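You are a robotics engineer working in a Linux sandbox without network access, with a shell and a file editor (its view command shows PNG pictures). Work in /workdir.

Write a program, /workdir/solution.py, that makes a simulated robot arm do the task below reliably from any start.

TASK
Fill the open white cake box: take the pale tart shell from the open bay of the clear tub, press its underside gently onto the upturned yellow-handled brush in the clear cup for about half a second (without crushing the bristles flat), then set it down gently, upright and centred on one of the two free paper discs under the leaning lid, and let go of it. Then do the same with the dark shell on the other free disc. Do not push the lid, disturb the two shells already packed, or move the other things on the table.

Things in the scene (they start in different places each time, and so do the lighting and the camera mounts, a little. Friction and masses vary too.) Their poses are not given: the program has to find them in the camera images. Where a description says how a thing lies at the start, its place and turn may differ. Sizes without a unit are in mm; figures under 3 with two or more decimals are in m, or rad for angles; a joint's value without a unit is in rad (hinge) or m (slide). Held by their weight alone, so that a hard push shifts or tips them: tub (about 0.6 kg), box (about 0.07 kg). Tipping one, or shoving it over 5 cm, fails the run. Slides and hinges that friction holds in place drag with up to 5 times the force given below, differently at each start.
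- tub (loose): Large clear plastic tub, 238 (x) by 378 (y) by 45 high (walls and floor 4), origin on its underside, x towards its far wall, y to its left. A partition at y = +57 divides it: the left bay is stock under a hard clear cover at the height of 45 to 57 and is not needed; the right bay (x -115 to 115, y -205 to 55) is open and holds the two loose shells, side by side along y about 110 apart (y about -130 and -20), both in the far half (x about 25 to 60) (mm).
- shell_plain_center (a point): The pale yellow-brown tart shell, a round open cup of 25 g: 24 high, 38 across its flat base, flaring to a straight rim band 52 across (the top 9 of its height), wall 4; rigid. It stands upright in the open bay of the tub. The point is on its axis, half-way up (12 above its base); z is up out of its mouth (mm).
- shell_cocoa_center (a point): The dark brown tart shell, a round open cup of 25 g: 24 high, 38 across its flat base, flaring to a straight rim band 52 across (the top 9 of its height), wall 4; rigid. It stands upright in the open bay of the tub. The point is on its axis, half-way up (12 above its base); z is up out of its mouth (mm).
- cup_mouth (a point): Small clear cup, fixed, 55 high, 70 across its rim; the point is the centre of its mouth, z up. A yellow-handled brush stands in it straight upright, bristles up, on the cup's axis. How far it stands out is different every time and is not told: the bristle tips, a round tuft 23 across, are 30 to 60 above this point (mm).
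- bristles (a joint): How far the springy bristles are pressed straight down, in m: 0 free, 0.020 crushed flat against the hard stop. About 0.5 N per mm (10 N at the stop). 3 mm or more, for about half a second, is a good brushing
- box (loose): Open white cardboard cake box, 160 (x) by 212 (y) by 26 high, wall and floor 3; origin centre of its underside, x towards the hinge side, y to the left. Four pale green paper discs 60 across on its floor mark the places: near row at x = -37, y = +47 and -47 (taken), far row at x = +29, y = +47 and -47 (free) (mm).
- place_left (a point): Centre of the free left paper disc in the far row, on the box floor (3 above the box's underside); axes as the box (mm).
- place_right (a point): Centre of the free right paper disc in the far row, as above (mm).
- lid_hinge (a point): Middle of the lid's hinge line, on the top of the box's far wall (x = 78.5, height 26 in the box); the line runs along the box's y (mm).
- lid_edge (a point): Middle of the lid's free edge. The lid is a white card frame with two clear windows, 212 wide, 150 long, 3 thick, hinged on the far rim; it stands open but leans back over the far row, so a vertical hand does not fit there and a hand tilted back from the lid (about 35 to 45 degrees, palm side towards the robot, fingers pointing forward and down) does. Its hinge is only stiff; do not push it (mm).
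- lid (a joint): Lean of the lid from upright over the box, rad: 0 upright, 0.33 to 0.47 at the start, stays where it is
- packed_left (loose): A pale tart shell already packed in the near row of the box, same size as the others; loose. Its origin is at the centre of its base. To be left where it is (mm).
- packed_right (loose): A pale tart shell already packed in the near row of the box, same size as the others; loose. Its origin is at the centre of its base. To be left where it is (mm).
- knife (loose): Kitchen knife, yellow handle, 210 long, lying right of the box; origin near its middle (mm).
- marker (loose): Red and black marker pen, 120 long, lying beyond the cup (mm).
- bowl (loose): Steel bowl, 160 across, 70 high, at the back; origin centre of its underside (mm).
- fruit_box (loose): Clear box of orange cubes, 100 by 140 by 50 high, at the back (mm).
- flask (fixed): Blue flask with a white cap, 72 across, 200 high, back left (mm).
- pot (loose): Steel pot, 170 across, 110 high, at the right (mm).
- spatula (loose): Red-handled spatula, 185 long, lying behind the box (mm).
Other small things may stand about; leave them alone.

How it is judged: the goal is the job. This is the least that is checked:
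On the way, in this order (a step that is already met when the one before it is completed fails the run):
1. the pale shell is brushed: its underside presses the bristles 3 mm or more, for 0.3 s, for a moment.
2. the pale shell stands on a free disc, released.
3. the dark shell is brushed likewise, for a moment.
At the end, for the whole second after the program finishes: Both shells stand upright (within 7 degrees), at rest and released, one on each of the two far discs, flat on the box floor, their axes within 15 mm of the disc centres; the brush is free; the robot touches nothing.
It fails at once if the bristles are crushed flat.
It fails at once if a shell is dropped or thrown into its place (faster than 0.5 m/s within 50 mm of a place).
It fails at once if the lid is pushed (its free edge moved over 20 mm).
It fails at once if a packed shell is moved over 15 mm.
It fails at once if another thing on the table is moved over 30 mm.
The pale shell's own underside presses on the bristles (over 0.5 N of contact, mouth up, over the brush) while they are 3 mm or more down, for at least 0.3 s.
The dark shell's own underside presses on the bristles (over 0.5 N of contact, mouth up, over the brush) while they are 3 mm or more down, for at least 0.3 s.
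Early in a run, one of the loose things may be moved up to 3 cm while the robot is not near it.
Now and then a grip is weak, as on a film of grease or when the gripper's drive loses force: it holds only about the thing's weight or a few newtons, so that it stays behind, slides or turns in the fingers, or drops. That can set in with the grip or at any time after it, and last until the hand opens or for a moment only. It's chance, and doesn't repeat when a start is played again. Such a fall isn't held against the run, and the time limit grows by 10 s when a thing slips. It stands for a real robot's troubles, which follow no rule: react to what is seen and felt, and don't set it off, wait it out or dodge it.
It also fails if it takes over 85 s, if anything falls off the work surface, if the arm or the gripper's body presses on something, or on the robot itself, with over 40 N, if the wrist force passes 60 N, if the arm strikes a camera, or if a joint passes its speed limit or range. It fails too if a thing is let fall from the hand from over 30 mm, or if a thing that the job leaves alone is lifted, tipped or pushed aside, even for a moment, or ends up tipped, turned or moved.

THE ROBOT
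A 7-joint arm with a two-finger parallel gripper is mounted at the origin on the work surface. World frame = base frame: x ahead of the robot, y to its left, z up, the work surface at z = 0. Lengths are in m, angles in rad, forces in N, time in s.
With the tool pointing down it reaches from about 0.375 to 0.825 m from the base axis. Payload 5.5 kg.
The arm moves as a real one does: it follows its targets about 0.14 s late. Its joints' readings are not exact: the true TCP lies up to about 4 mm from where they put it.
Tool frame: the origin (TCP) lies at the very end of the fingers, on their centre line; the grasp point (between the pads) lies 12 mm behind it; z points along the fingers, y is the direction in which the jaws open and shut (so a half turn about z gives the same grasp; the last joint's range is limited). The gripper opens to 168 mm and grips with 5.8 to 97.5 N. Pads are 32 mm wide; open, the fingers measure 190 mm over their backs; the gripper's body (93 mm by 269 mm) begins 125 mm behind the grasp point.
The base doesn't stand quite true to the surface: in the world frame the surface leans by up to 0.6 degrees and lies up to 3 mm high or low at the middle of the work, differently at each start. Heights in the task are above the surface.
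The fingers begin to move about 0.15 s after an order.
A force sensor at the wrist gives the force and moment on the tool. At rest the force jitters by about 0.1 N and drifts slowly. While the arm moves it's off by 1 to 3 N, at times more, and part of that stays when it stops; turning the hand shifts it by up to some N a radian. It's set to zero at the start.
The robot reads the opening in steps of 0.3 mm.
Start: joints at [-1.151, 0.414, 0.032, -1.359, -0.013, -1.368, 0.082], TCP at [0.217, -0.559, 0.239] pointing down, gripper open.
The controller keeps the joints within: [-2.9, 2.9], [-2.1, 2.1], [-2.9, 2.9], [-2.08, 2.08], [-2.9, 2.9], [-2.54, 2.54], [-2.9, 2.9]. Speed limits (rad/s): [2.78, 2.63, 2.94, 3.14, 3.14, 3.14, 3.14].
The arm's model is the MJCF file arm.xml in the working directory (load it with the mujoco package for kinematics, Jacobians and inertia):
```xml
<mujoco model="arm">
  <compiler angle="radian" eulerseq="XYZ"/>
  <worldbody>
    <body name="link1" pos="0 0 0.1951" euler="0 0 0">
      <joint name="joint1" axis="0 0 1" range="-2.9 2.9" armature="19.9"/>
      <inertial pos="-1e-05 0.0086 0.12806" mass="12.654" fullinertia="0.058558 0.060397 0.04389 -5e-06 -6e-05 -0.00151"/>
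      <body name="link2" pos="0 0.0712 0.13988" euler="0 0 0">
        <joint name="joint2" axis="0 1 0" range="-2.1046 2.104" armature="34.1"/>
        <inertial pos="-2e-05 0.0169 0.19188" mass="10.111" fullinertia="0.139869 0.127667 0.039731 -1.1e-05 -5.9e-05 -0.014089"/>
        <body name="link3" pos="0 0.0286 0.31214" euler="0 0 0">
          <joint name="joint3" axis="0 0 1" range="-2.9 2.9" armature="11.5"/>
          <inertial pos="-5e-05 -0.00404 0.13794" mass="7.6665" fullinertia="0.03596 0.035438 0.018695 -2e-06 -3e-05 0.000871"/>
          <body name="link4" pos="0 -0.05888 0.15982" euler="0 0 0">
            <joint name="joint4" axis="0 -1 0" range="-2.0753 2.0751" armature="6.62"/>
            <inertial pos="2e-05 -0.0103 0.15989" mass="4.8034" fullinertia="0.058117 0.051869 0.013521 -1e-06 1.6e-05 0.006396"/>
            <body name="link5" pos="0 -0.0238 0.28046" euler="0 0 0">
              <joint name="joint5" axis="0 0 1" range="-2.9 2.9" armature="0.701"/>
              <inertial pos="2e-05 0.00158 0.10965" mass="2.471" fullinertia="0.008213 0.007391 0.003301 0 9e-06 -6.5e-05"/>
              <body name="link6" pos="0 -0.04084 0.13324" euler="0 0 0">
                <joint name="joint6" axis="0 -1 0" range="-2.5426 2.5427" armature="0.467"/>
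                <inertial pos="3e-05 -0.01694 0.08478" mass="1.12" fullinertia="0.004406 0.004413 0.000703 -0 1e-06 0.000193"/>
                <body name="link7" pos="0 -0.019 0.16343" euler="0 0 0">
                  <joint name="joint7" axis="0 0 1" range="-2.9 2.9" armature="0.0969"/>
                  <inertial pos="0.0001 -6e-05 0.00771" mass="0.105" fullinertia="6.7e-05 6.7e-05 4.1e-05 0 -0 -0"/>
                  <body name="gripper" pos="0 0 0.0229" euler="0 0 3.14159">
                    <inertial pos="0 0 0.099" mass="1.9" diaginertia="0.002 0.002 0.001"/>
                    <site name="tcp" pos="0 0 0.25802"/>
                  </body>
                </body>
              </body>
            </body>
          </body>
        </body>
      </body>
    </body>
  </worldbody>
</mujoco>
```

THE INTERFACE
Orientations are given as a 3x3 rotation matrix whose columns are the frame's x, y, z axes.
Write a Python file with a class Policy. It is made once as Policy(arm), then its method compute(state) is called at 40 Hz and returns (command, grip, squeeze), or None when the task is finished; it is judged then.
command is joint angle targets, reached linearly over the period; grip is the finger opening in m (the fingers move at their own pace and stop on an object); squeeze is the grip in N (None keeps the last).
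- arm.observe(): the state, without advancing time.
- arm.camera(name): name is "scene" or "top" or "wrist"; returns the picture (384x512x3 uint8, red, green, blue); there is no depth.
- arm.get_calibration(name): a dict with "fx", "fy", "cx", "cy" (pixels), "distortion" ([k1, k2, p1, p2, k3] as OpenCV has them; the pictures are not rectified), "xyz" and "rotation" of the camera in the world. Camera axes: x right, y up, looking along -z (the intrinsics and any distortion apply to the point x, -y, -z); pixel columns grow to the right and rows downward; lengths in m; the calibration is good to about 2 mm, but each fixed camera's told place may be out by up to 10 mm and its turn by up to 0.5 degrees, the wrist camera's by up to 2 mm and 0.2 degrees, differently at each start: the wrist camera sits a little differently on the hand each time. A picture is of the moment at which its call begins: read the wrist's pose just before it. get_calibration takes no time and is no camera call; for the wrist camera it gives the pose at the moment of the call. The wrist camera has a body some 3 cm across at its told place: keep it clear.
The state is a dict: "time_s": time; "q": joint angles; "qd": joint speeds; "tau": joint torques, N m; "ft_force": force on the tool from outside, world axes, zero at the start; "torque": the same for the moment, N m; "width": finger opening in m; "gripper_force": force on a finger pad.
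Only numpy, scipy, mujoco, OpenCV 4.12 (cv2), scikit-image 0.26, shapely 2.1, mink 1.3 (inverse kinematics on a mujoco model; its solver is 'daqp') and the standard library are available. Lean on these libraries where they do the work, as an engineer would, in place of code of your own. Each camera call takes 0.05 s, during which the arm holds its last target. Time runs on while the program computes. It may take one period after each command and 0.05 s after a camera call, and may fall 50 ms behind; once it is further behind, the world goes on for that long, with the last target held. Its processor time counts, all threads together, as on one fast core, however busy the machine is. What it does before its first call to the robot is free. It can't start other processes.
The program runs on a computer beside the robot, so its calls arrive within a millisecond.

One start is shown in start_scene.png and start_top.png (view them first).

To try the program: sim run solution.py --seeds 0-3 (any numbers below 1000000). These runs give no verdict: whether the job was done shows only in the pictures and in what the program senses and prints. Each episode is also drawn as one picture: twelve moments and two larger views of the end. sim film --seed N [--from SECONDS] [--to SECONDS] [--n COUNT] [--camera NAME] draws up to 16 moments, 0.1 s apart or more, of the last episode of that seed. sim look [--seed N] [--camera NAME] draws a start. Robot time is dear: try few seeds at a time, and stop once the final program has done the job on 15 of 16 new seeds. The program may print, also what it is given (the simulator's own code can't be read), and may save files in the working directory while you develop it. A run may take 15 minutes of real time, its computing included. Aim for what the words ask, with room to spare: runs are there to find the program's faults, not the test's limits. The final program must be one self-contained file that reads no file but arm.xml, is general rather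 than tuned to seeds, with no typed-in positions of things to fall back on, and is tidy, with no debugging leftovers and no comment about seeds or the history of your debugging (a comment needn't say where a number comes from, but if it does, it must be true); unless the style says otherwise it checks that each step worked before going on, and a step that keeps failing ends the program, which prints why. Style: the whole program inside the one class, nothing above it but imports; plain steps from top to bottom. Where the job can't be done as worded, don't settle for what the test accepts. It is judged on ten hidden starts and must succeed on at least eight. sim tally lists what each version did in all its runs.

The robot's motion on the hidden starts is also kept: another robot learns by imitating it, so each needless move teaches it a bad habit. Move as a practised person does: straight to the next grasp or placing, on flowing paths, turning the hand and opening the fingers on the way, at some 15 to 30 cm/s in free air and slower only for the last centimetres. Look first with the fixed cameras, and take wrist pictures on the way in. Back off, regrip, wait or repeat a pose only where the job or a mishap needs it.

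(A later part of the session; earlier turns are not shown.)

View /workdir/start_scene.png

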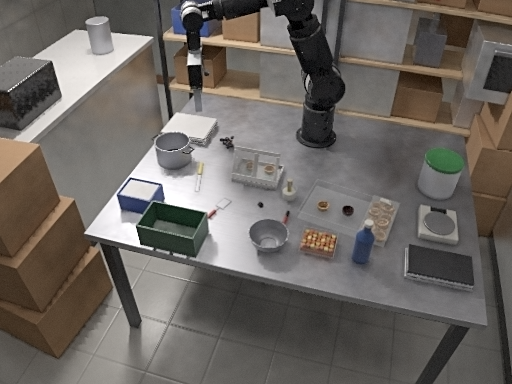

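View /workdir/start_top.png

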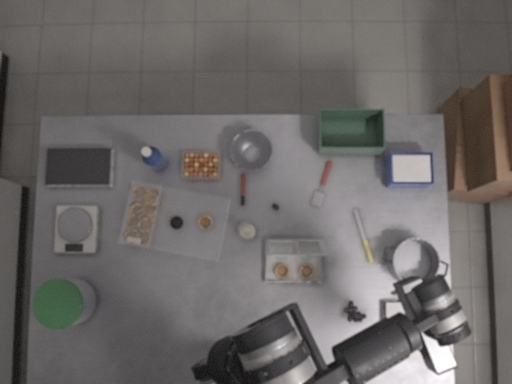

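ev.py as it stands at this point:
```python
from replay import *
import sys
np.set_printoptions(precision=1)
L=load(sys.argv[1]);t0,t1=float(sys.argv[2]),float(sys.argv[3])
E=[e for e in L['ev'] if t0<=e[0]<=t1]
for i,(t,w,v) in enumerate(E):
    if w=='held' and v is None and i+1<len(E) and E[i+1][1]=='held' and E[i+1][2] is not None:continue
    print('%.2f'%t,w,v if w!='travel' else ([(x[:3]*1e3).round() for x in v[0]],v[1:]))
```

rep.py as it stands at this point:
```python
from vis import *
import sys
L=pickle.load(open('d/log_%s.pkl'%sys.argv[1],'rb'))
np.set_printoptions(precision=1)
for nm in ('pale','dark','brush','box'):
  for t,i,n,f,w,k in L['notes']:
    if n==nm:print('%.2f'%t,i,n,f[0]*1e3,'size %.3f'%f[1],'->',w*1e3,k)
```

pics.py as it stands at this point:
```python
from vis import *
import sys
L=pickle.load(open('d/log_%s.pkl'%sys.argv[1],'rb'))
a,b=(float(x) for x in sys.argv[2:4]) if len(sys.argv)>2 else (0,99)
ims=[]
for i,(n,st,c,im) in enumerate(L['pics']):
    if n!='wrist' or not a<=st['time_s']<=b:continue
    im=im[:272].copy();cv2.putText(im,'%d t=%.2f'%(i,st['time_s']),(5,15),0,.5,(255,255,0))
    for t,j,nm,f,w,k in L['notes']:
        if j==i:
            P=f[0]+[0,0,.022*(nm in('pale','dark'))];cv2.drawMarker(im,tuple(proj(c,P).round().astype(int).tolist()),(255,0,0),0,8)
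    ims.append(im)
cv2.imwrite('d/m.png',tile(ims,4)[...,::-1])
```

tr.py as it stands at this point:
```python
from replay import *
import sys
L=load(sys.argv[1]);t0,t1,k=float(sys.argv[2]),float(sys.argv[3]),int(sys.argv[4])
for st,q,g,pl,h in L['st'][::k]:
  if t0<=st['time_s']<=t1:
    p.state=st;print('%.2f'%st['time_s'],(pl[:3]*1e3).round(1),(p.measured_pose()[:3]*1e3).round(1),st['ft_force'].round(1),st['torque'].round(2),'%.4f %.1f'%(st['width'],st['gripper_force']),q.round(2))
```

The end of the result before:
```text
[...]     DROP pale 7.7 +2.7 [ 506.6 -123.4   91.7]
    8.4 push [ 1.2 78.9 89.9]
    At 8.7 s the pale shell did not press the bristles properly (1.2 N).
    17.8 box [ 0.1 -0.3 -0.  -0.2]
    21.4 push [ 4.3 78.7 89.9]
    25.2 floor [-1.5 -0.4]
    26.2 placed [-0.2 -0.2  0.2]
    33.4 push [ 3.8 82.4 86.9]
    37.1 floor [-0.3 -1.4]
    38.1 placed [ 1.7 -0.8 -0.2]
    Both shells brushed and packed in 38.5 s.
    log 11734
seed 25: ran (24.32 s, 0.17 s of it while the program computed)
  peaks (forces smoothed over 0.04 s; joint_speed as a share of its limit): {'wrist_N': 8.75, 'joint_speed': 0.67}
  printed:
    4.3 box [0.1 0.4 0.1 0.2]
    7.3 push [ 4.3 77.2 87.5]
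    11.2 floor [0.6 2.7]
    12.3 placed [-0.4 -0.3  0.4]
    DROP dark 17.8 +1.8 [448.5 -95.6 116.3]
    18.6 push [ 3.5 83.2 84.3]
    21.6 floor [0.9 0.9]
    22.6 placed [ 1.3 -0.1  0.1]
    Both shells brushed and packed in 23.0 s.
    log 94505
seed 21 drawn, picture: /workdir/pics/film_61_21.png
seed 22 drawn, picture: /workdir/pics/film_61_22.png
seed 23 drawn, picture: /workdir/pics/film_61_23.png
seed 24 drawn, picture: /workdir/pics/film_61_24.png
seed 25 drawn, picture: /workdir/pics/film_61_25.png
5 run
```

```bash
cd /workdir && python ev.py 48119 5 15; python rep.py 48119 | grep -v dark; python pics.py 48119 7 14.5; python ev.py 19985 5 12;  python ev.py 11734 5 12
```

View /workdir/d/m.png

```text
5.17 held [-0.  -1.2 -1. ]
5.62 travel ([], (18.0, 18.0))
5.64 held [-0.  -1.1 -1. ]
5.97 held [ 0.2 -1.2 -1.4]
6.29 held [ 0.4 -1.1 -2.2]
8.29 push (np.float64(3.5847352736589837), np.float64(71.48175674930977), np.float64(82.14670739319659))
8.64 travel ([array([ 380., -148.,  193.])], (18.0, 18.0))
8.67 held [ 0.8 -0.8  1.6]
8.99 held [ 0.8 -0.9  1.3]
9.32 held [ 1.  -0.9  1.1]
9.64 held [ 1.  -0.9  1.1]
9.97 held [ 2.  -0.6 -1.2]
10.29 held [ 1.4 -0.6  0.5]
10.62 held [ 1.4 -0.8  0.5]
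13.14 floor (np.float64(-3.4498267952842756), np.float64(0.25532418022516934))
14.22 placed [-1.8 -8.1  0.8]
14.22 travel ([array([ 381., -229.,  187.])], (18.0, np.float64(16.52850553182452)))
2.57 8 pale [418.1 273.4   4. ] size 0.991 -> [418.1 275.1   1.8] 1
2.92 9 pale [419.  275.    1.8] size 0.997 -> [418.9 275.2   1.4] 2
3.27 10 pale [419.7 275.    1.4] size 0.998 -> [419.6 275.    1.4] 3
3.59 11 pale [420.3 275.2   1.4] size 0.996 -> [420.2 275.4   0.8] 4
3.94 12 pale [420.5 275.6   0.8] size 0.997 -> [420.4 275.7   0.3] 5
4.27 13 pale [420.3 275.6   0.3] size 0.993 -> [420.3 275.8  -0.5] 6
13.74 26 pale [ 471.5 -313.    -3.2] size 1.010 -> [ 471.3 -313.    -2.5] 1
14.07 27 pale [ 471.5 -313.1   -2.5] size 1.006 -> [ 471.4 -313.1   -2.4] 2
1.92 6 brush [425.7 -11.3 100. ] size 0.918 -> [428.8   3.5  76.5] 1
2.24 7 brush [428.6   0.7  76.5] size 1.016 -> [428.1  -2.   83.8] 2
2.57 8 brush [428.9  -2.4  83.8] size 0.967 -> [428.9  -1.8  81.1] 3
2.92 9 brush [429.5  -2.7  81.1] size 0.992 -> [429.4  -2.5  82.1] 4
15.04 30 brush [429.8   1.   77.6] size 0.974 -> [429.6   1.2  77.5] 5
15.37 31 brush [429.9   0.1  77.5] size 0.974 -> [429.7   0.3  77.5] 6
15.69 32 brush [429.4  -1.7  77.5] size 1.015 -> [429.3  -1.2  77.6] 7
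16.02 33 brush [429.6  -2.6  77.6] size 0.995 -> [429.5  -2.2  77.6] 8
0.92 3 box [ 467.5 -210.5    3. ] size 0.994 -> [ 469.9 -257.3    2.7] 1
0.92 3 box [ 472.  -303.9    3. ] size 0.992 -> [ 470.1 -256.5    2. ] 2
1.24 4 box [ 468.  -210.3    2. ] size 0.995 -> [ 470.3 -257.     1.9] 3
1.24 4 box [ 472.8 -303.8    2. ] size 0.989 -> [ 470.6 -256.7    1.5] 4
1.59 5 box [ 468.6 -210.3    1.5] size 0.998 -> [ 470.9 -257.1    1.5] 5
1.59 5 box [ 473.6 -304.4    1.5] size 0.992 -> [ 471.  -257.4    1.8] 6
1.92 6 box [ 469.  -211.2    1.8] size 0.997 -> [ 471.2 -257.8    1.9] 7
1.92 6 box [ 473.9 -305.1    1.8] size 0.990 -> [ 471.3 -258.     2. ] 8
2.24 7 box [ 473.7 -305.5    2. ] size 0.983 -> [ 471.2 -258.4    2.2] 9
2.57 8 box [ 470.3 -211.6    2.2] size 0.991 -> [ 472.  -258.6    1.6] 10
2.57 8 box [ 474.  -305.7    2.2] size 0.979 -> [ 471.9 -258.7    1.9] 11
9.64 22 box [ 473.5 -306.1    1.9] size 0.983 -> [ 471.5 -258.8    1.9] 12
9.97 23 box [ 472.7 -305.9    1.9] size 0.995 -> [ 471.  -258.7    1.7] 13
10.29 24 box [ 468.1 -212.7    1.7] size 0.986 -> [ 470.7 -258.8    0.8] 14
10.62 25 box [ 467.7 -212.4    0.8] size 0.989 -> [ 470.3 -258.9    0.3] 15
14.39 28 box [ 469.2 -218.8   -3.2] size 1.007 -> [ 471.3 -265.7   -3.4] 1
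14.72 29 box [ 469.8 -219.1   -3.4] size 1.006 -> [ 471.8 -266.    -3.4] 2
15.04 30 box [ 470.4 -219.7   -3.4] size 1.009 -> [ 472.3 -266.6   -3.4] 3
22.67 47 box [ 470.5 -220.3   -3.4] size 1.015 -> [ 472.4 -267.1   -3.3] 4
5.10 held [ 0.4 -0.9 -1.7]
5.55 travel ([], (18.0, 18.0))
5.58 held [ 0.5 -0.9 -2. ]
5.90 held [ 0.5 -0.9 -2. ]
6.22 held [ 0.6 -0.8 -2.6]
7.92 push (np.float64(3.65352564702434), np.float64(94.90931037465934), np.float64(99.95990769741847))
8.22 travel ([array([532.,  20., 122.])], (18.0, 18.0))
8.25 held [ 0.3 -0.8 -8.8]
8.57 held [  0.7  -0.8 -10.4]
8.90 held [ 0.5 -0.9 -9.5]
9.22 held [ 0.6 -1.1 -9.8]
9.55 held [  2.4  -0.7 -14.9]
9.65 travel ([], (np.float64(14.692516334124667), np.float64(14.692516334124667)))
5.04 held [-0.2  1.  -0.3]
5.49 travel ([], (18.0, 18.0))
5.52 held [-0.  1. -1.]
5.84 held [-0.   0.9 -0.9]
6.17 held [ 0.1  1.  -1. ]
6.49 held [-0.1  1.1 -0.3]
8.39 push (np.float64(1.2028065905082672), np.float64(78.85498520859856), np.float64(89.88082394097772))
8.74 travel ([], (18.0, 18.0))
```

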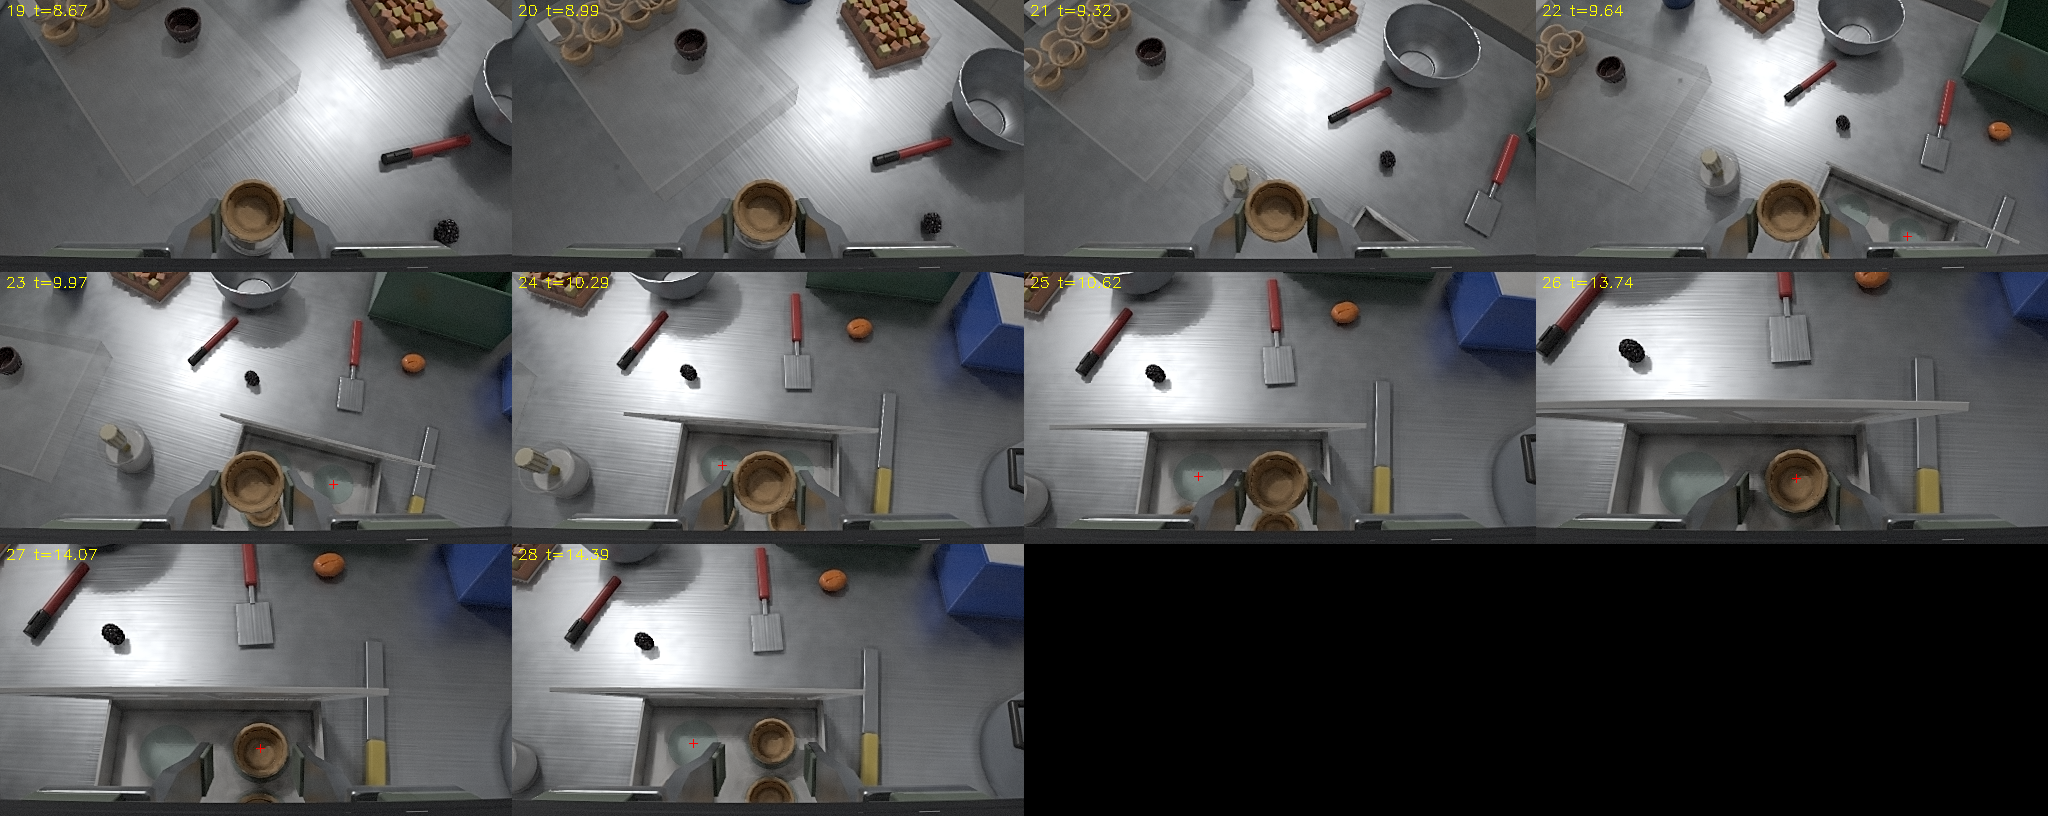

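```bash
cd /workdir && python tr.py 48119 12.3 13.9 1 | cut -c1-105
```

```text
12.32 [ 471.4 -305.    -0.6] [ 471.5 -305.     0.2] [ 0.5 -0.4 -0.3] [-0.05  1.01 -0.01] 0.0523 6.0 [-0.1
12.34 [ 471.4 -305.    -0.7] [ 471.4 -305.     0. ] [ 0.5 -0.2 -0.2] [-0.04  1.01 -0.03] 0.0523 6.0 [-0.1
12.37 [ 471.4 -305.    -0.9] [ 471.5 -305.    -0.1] [ 0.5 -0.3 -0.2] [-0.05  1.01 -0.02] 0.0523 6.0 [-0.1
12.39 [ 471.4 -305.    -1. ] [ 471.5 -305.    -0.2] [ 0.5 -0.3 -0.1] [-0.04  1.01 -0.02] 0.0523 6.0 [-0.1
12.42 [ 471.4 -305.    -1.1] [ 471.5 -305.    -0.3] [ 0.4 -0.4 -0. ] [-0.04  1.01 -0.03] 0.0523 6.0 [-0.1
12.44 [ 471.4 -305.    -1.2] [ 471.5 -305.    -0.5] [ 0.5 -0.3  0. ] [-0.05  1.01 -0.03] 0.0523 6.0 [-0.1
12.47 [ 471.4 -305.    -1.4] [ 471.4 -305.    -0.6] [ 0.4 -0.3 -0. ] [-0.04  1.01 -0.03] 0.0523 6.0 [-0.1
12.49 [ 471.4 -305.    -1.5] [ 471.5 -305.    -0.7] [ 0.4 -0.4 -0. ] [-0.03  1.02 -0.02] 0.0523 6.0 [-0.1
12.52 [ 471.4 -305.    -1.6] [ 471.4 -305.    -0.9] [ 0.6 -0.3 -0.1] [-0.04  1.01 -0.02] 0.0523 6.0 [-0.1
12.54 [ 471.4 -305.    -1.7] [ 471.5 -305.    -1. ] [ 0.4 -0.3 -0.1] [-0.04  1.01 -0.03] 0.0523 6.0 [-0.1
12.57 [ 471.4 -305.    -1.9] [ 471.4 -305.    -1.1] [ 0.5 -0.4  0.1] [-0.03  1.   -0.02] 0.0523 6.0 [-0.1
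12.59 [ 471.4 -305.    -2. ] [ 471.5 -305.    -1.2] [ 0.6 -0.3 -0.1] [-0.04  1.01 -0.03] 0.0523 6.0 [-0.1
12.62 [ 471.4 -305.    -2.1] [ 471.5 -305.    -1.4] [ 0.7 -0.4 -0.1] [-0.04  1.   -0.03] 0.0523 6.0 [-0.1
12.64 [ 471.4 -305.    -2.2] [ 471.5 -305.    -1.5] [ 0.6 -0.3 -0.1] [-0.03  1.02 -0.02] 0.0523 6.0 [-0.1
12.67 [ 471.4 -305.    -2.4] [ 471.5 -305.    -1.6] [ 0.6 -0.4  0. ] [-0.04  1.02 -0.04] 0.0523 6.0 [-0.1
12.69 [ 471.4 -305.    -2.5] [ 471.5 -305.    -1.7] [ 0.5 -0.2 -0. ] [-0.05  1.01 -0.03] 0.0523 6.0 [-0.1
12.72 [ 471.4 -305.    -2.6] [ 471.5 -305.    -1.9] [ 0.6 -0.3  0.1] [-0.05  1.   -0.02] 0.0523 6.0 [-0.1
12.74 [ 471.4 -305.    -2.7] [ 471.5 -305.    -2. ] [ 0.6 -0.3 -0. ] [-0.03  1.02 -0.02] 0.0523 6.0 [-0.1
12.77 [ 471.4 -305.    -2.9] [ 471.5 -305.    -2.1] [ 0.6 -0.4 -0.1] [-0.04  1.   -0.02] 0.0523 6.0 [-0.1
12.79 [ 471.4 -305.    -3. ] [ 471.5 -305.    -2.2] [ 0.6 -0.4  0.1] [-0.03  1.02 -0.03] 0.0523 6.0 [-0.1
12.82 [ 471.4 -305.    -3.1] [ 471.5 -305.    -2.4] [ 0.6 -0.3 -0.1] [-0.04  1.01 -0.02] 0.0523 6.0 [-0.1
12.84 [ 471.4 -305.    -3.2] [ 471.5 -305.    -2.5] [ 0.5 -0.3 -0.3] [-0.04  1.01 -0.02] 0.0523 6.0 [-0.1
12.87 [ 471.4 -305.    -3.4] [ 471.4 -305.    -2.6] [ 0.5 -0.1 -0.1] [-0.04  1.   -0.02] 0.0523 6.0 [-0.1
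12.89 [ 471.4 -305.    -3.5] [ 471.5 -305.    -2.7] [ 0.5 -0.2  0.1] [-0.04  1.01 -0.02] 0.0523 6.0 [-0.1
12.92 [ 471.4 -305.    -3.6] [ 471.5 -305.    -2.9] [ 0.6 -0.3 -0.1] [-0.04  1.   -0.03] 0.0523 6.0 [-0.1
12.94 [ 471.4 -305.    -3.7] [ 471.4 -305.    -3. ] [ 0.6 -0.3 -0.1] [-0.04  1.01 -0.01] 0.0523 6.0 [-0.1
12.97 [ 471.4 -305.    -3.9] [ 471.5 -305.    -3.1] [ 0.5 -0.1  0. ] [-0.05  1.01 -0.02] 0.0523 6.0 [-0.1
12.99 [ 471.4 -305.    -4. ] [ 471.4 -305.    -3.2] [ 0.5 -0.1  0.1] [-0.03  1.01 -0.02] 0.0523 6.0 [-0.1
13.02 [ 471.4 -305.    -4.1] [ 471.5 -305.    -3.4] [ 0.6 -0.3 -0.1] [-0.04  1.01 -0.03] 0.0523 6.0 [-0.1
13.04 [ 471.4 -305.    -4.2] [ 471.5 -305.    -3.5] [ 0.5 -0.3 -0.1] [-0.04  1.   -0.03] 0.0523 6.0 [-0.1
13.07 [ 471.4 -305.    -4.4] [ 471.5 -305.    -3.6] [ 0.5 -0.3 -0.2] [-0.05  1.01 -0.02] 0.0523 6.0 [-0.1
13.09 [ 471.4 -305.    -4.5] [ 471.5 -305.    -3.7] [ 0.4 -0.2  0.1] [-0.04  0.99 -0.02] 0.0523 6.1 [-0.1
13.12 [ 471.4 -305.    -4.6] [ 471.5 -305.    -3.8] [ 0.4 -0.2  1. ] [-0.06  0.9  -0.02] 0.0523 6.6 [-0.1
13.14 [ 471.4 -305.    -3.3] [ 471.5 -305.    -4. ] [-0.2 -0.2  2.4] [-0.07  0.83 -0.02] 0.0523 7.4 [-0.1
13.17 [ 471.4 -305.    -3.3] [ 471.5 -305.    -4. ] [-0.5  0.2  4.3] [-0.04  0.75  0.01] 0.0523 8.4 [-0.1
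13.19 [ 471.4 -305.    -3.3] [ 471.5 -305.    -4.1] [-0.9  0.5  6.3] [0.07 0.62 0.05] 0.0523 9.4 [-0.15  
13.22 [ 471.4 -305.    -3.3] [ 471.5 -305.    -4.1] [-0.8  0.6  6.6] [0.14 0.51 0.09] 0.0523 9.5 [-0.15  
13.24 [ 471.4 -305.    -3.3] [ 471.5 -305.    -4.1] [-0.7  0.5  6.6] [0.12 0.54 0.09] 0.0523 9.5 [-0.15  
13.27 [ 471.4 -305.    -3.3] [ 471.5 -305.    -4.1] [-0.8  0.7  6.5] [0.12 0.55 0.07] 0.0523 9.4 [-0.15  
13.29 [ 471.4 -305.    -3.3] [ 471.5 -305.    -4.1] [-0.8  0.8  6.5] [0.13 0.56 0.07] 0.0523 9.5 [-0.15  
13.32 [ 471.4 -305.    -3.3] [ 471.5 -305.    -4.1] [0.6 2.1 6.8] [0.4  0.21 0.21] 0.0540 3.2 [-0.15  1.0
13.34 [ 471.4 -305.    -3.3] [ 471.5 -305.    -4.1] [-0.   1.8  6.8] [0.31 0.24 0.19] 0.0572 3.3 [-0.15  
13.37 [ 471.4 -305.    -3.3] [ 471.5 -305.    -4.1] [0.4 1.4 6.8] [0.25 0.22 0.15] 0.0608 3.3 [-0.15  1.0
13.39 [ 471.4 -305.    -3.2] [ 471.5 -305.    -4.1] [0.3 1.6 6.7] [0.26 0.23 0.17] 0.0634 3.3 [-0.15  1.0
13.42 [ 471.4 -305.    -3.2] [ 471.5 -305.    -4.1] [0.3 1.6 6.8] [0.28 0.2  0.18] 0.0647 3.3 [-0.15  1.0
13.44 [ 471.4 -305.    -3. ] [ 471.5 -305.    -4.1] [0.4 1.7 6.8] [0.28 0.21 0.17] 0.0657 3.3 [-0.15  1.0
13.47 [ 471.3 -305.    -2.6] [ 471.5 -305.    -4.1] [0.4 1.5 6.7] [0.28 0.2  0.17] 0.0661 3.3 [-0.15  1.0
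13.49 [ 471.1 -305.    -2.1] [ 471.5 -305.    -4.1] [0.3 1.6 6.8] [0.29 0.22 0.18] 0.0664 3.3 [-0.15  1.0
13.52 [ 470.9 -305.    -1.4] [ 471.5 -305.    -4.1] [0.5 1.6 6.9] [0.28 0.21 0.19] 0.0667 3.3 [-0.15  1.0
13.54 [ 470.6 -305.    -0.4] [ 471.5 -305.    -4.1] [0.3 1.6 6.9] [0.28 0.21 0.18] 0.0667 3.3 [-0.15  1. 
13.57 [ 470.3 -305.     0.8] [ 471.5 -305.    -4.1] [0.3 1.7 6.8] [0.29 0.2  0.19] 0.0667 3.3 [-0.15  1. 
13.59 [ 469.9 -305.1    2.2] [ 471.5 -305.    -4.1] [0.5 1.6 6.9] [0.28 0.22 0.18] 0.0670 3.3 [-0.15  1. 
13.62 [ 469.4 -305.1    3.8] [ 471.5 -305.    -4.1] [0.5 1.6 7. ] [0.27 0.17 0.2 ] 0.0670 3.4 [-0.14  1. 
13.64 [ 468.9 -305.1    5.7] [ 471.5 -305.    -4.1] [2.7 0.9 7.2] [ 0.06 -0.34  0.16] 0.0670 3.5 [-0.14  
13.67 [ 468.4 -305.1    7.7] [ 471.2 -305.    -4.1] [2.9 0.2 5.1] [-0.1  -0.12  0.04] 0.0670 2.6 [-0.14  
13.69 [ 467.8 -305.1    9.8] [ 470.6 -305.    -3.9] [2.2 0.5 1.1] [-0.04  0.55  0.03] 0.0670 0.8 [-0.14  
13.72 [ 467.2 -305.2   11.9] [ 469.6 -305.2   -3.5] [ 1.1  0.5 -1.1] [0.01 0.97 0.01] 0.0670 0.0 [-0.14  
13.74 [ 465.  -305.3   18.8] [ 468.4 -305.6   -2.8] [ 0.5 -0.1 -1.4] [-0.07  1.05 -0.04] 0.0670 0.0 [-0.1
13.82 [ 464.1 -305.3   21.2] [ 465.5 -306.1    2.7] [-0.2  0.6 -0.4] [-0.01  1.05 -0.  ] 0.0670 0.0 [-0.1
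13.84 [ 463.1 -305.3   23.9] [ 464.9 -306.4    5.3] [ 0.2  0.4 -0.1] [-0.04  0.99 -0.02] 0.0670 0.0 [-0.1
13.87 [ 461.9 -305.4   26.6] [ 464.4 -306.6    7.9] [ 0.7 -0.  -0.2] [-0.08  0.96 -0.04] 0.0670 0.0 [-0.1
13.89 [ 460.6 -305.4   29.5] [ 463.8 -306.7   10.6] [ 0.9 -0.6  0.2] [-0.07  0.95 -0.05] 0.0670 0.0 [-0.1
```

```bash
cd /workdir && python - <<'E'
import pickle,glob,numpy as np,os
np.set_printoptions(precision=1,suppress=True,linewidth=200)
for f in sorted(glob.glob('d/log_*'),key=os.path.getmtime)[8:]:
    L=pickle.load(open(f,'rb'))
    T=np.array([s[0]['time_s'] for s in L['st']])
    for t,w,v in L.get('ev',[]):
        if w=='floor':
            i=np.searchsorted(T,t-1e-4);S=[s[0] for s in L['st'][i-4:i+12]]
            print(f[6:11],np.array([s['ft_force'][2]-S[0]['ft_force'][2] for s in S[3::2]]),np.array([s['gripper_force'] for s in S[3::2]]))
E
```

```text
82924 [ 0.2  8.7  9.2  8.9 -0.9  0.3  0.1] [6. 6. 6. 6. 0. 0. 0.]
82924 [0.4 6.9 8.6 8.7 0.3 0.9 0.9] [6. 6. 6. 6. 0. 0. 0.]
80792 [ 0.7  6.3  6.6  6.5 -0.6  0.2  0.3] [6. 6. 6. 6. 0. 0. 0.]
80792 [ 0.1  6.3  7.2  6.9 -0.3  0.5  0.5] [6. 6. 6. 6. 0. 0. 0.]
74340 [-0.3  6.9 10.3 10.  -0.8  0.2  0.2] [6. 6. 6. 6. 0. 0. 0.]
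74340 [ 0.2  8.2  9.2  9.1 -0.1  0.5  0.5] [6. 6. 6. 6. 0. 0. 0.]
79089 [ 0.5  9.6  9.5  9.3 -1.   0.2  0.3] [6. 6. 6. 6. 0. 0. 0.]
79089 [ 0.   8.1 11.8 11.8 -0.8  0.5  0.4] [6. 6. 6. 6. 0. 0. 0.]
84454 [-0.1  9.3 11.6 11.4 -1.2 -0.1  0.1] [6. 6. 6. 6. 0. 0. 0.]
84454 [ 0.2  8.4 10.5 10.6 -0.6  0.2  0.4] [3.3 6.  6.  6.  0.  0.  0. ]
60213 [ 0.2  6.6  7.2  7.2 -0.6  0.4  0.1] [6. 6. 6. 6. 0. 0. 0.]
80182 [ 0.2  4.2  5.1  4.9 -0.5  0.3  0.1] [6. 6. 6. 6. 0. 0. 0.]
80182 [0.1 5.2 8.3 8.1 7.9 8.  8. ] [ 6.1  8.7 10.1 10.   3.6  3.8  3.8]
24801 [ 0.4  7.9  7.9  8.  -0.5  0.2  0.5] [6. 6. 6. 6. 0. 0. 0.]
51697 [0.6 2.9 4.2 3.8 3.8 4.4 4.7] [6.4 7.6 8.2 8.1 2.1 2.4 2.6]
51697 [-0.2 11.9  9.3  1.9 -0.1 -0.  -0.1] [6. 6. 6. 6. 0. 0. 0.]
56825 [ 0.1  6.5  7.7  7.6 -0.6 -0.1  0. ] [6. 6. 6. 6. 0. 0. 0.]
56825 [ 0.3  5.4  7.4  7.4 -0.2  0.5  0.5] [6. 6. 6. 6. 0. 0. 0.]
88011 [ 0.1  7.8  8.1  7.9 -0.3  0.3  0.5] [6. 6. 6. 6. 0. 0. 0.]
88011 [ 1.4  6.5  8.2  8.2 -0.7  0.2  0.3] [6. 6. 6. 6. 0. 0. 0.]
17108 [ 0.3  3.6  5.6  5.6 -0.6 -0.1  0.1] [6. 6. 6. 6. 0. 0. 0.]
17108 [ 1.7  7.4  7.3  7.3 -0.8 -0.   0.2] [6. 6. 6. 6. 0. 0. 0.]
41704 [ 1.2  6.2  6.6  6.4 -0.5  0.3  0.4] [6. 6. 6. 6. 0. 0. 0.]
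41704 [ 0.2  5.   6.9  6.8 -0.4  0.3  0.2] [6. 6. 6. 6. 0. 0. 0.]
48119 [1.1 4.4 6.7 6.7 6.9 6.9 6.9] [6.6 8.4 9.5 9.4 3.2 3.3 3.3]
48119 [-0.  11.  11.4 11.4 -0.7  0.6  0.3] [6. 6. 6. 6. 0. 0. 0.]
69720 [-0.   9.3  7.7  7.9 -1.3 -0.7 -0.5] [2. 6. 6. 6. 0. 0. 0.]
69720 [ 0.1  4.8  6.2  6.1 -0.2  0.2  0.2] [6. 6. 6. 6. 0. 0. 0.]
11734 [ 0.1  6.6  8.4  8.4 -1.  -0.1  0.3] [6. 6. 6. 6. 0. 0. 0.]
11734 [ 0.   6.6  7.1  6.9 -0.4  0.5  0.4] [6. 6. 6. 6. 0. 0. 0.]
19985 [-0.1  6.6  7.4  7.  -0.5  0.3  0.4] [6. 6. 6. 6. 0. 0. 0.]
19985 [-0.1  6.2  6.5  6.4 -0.7  0.4  0.5] [6. 6. 6. 6. 0. 0. 0.]
94505 [ 0.1  4.   5.   5.1 -0.3  0.1  0.3] [6. 6. 6. 6. 0. 0. 0.]
94505 [ 0.   7.4  8.9  9.1 -0.7  0.4  0.6] [6. 6. 6. 6. 0. 0. 0.]
```

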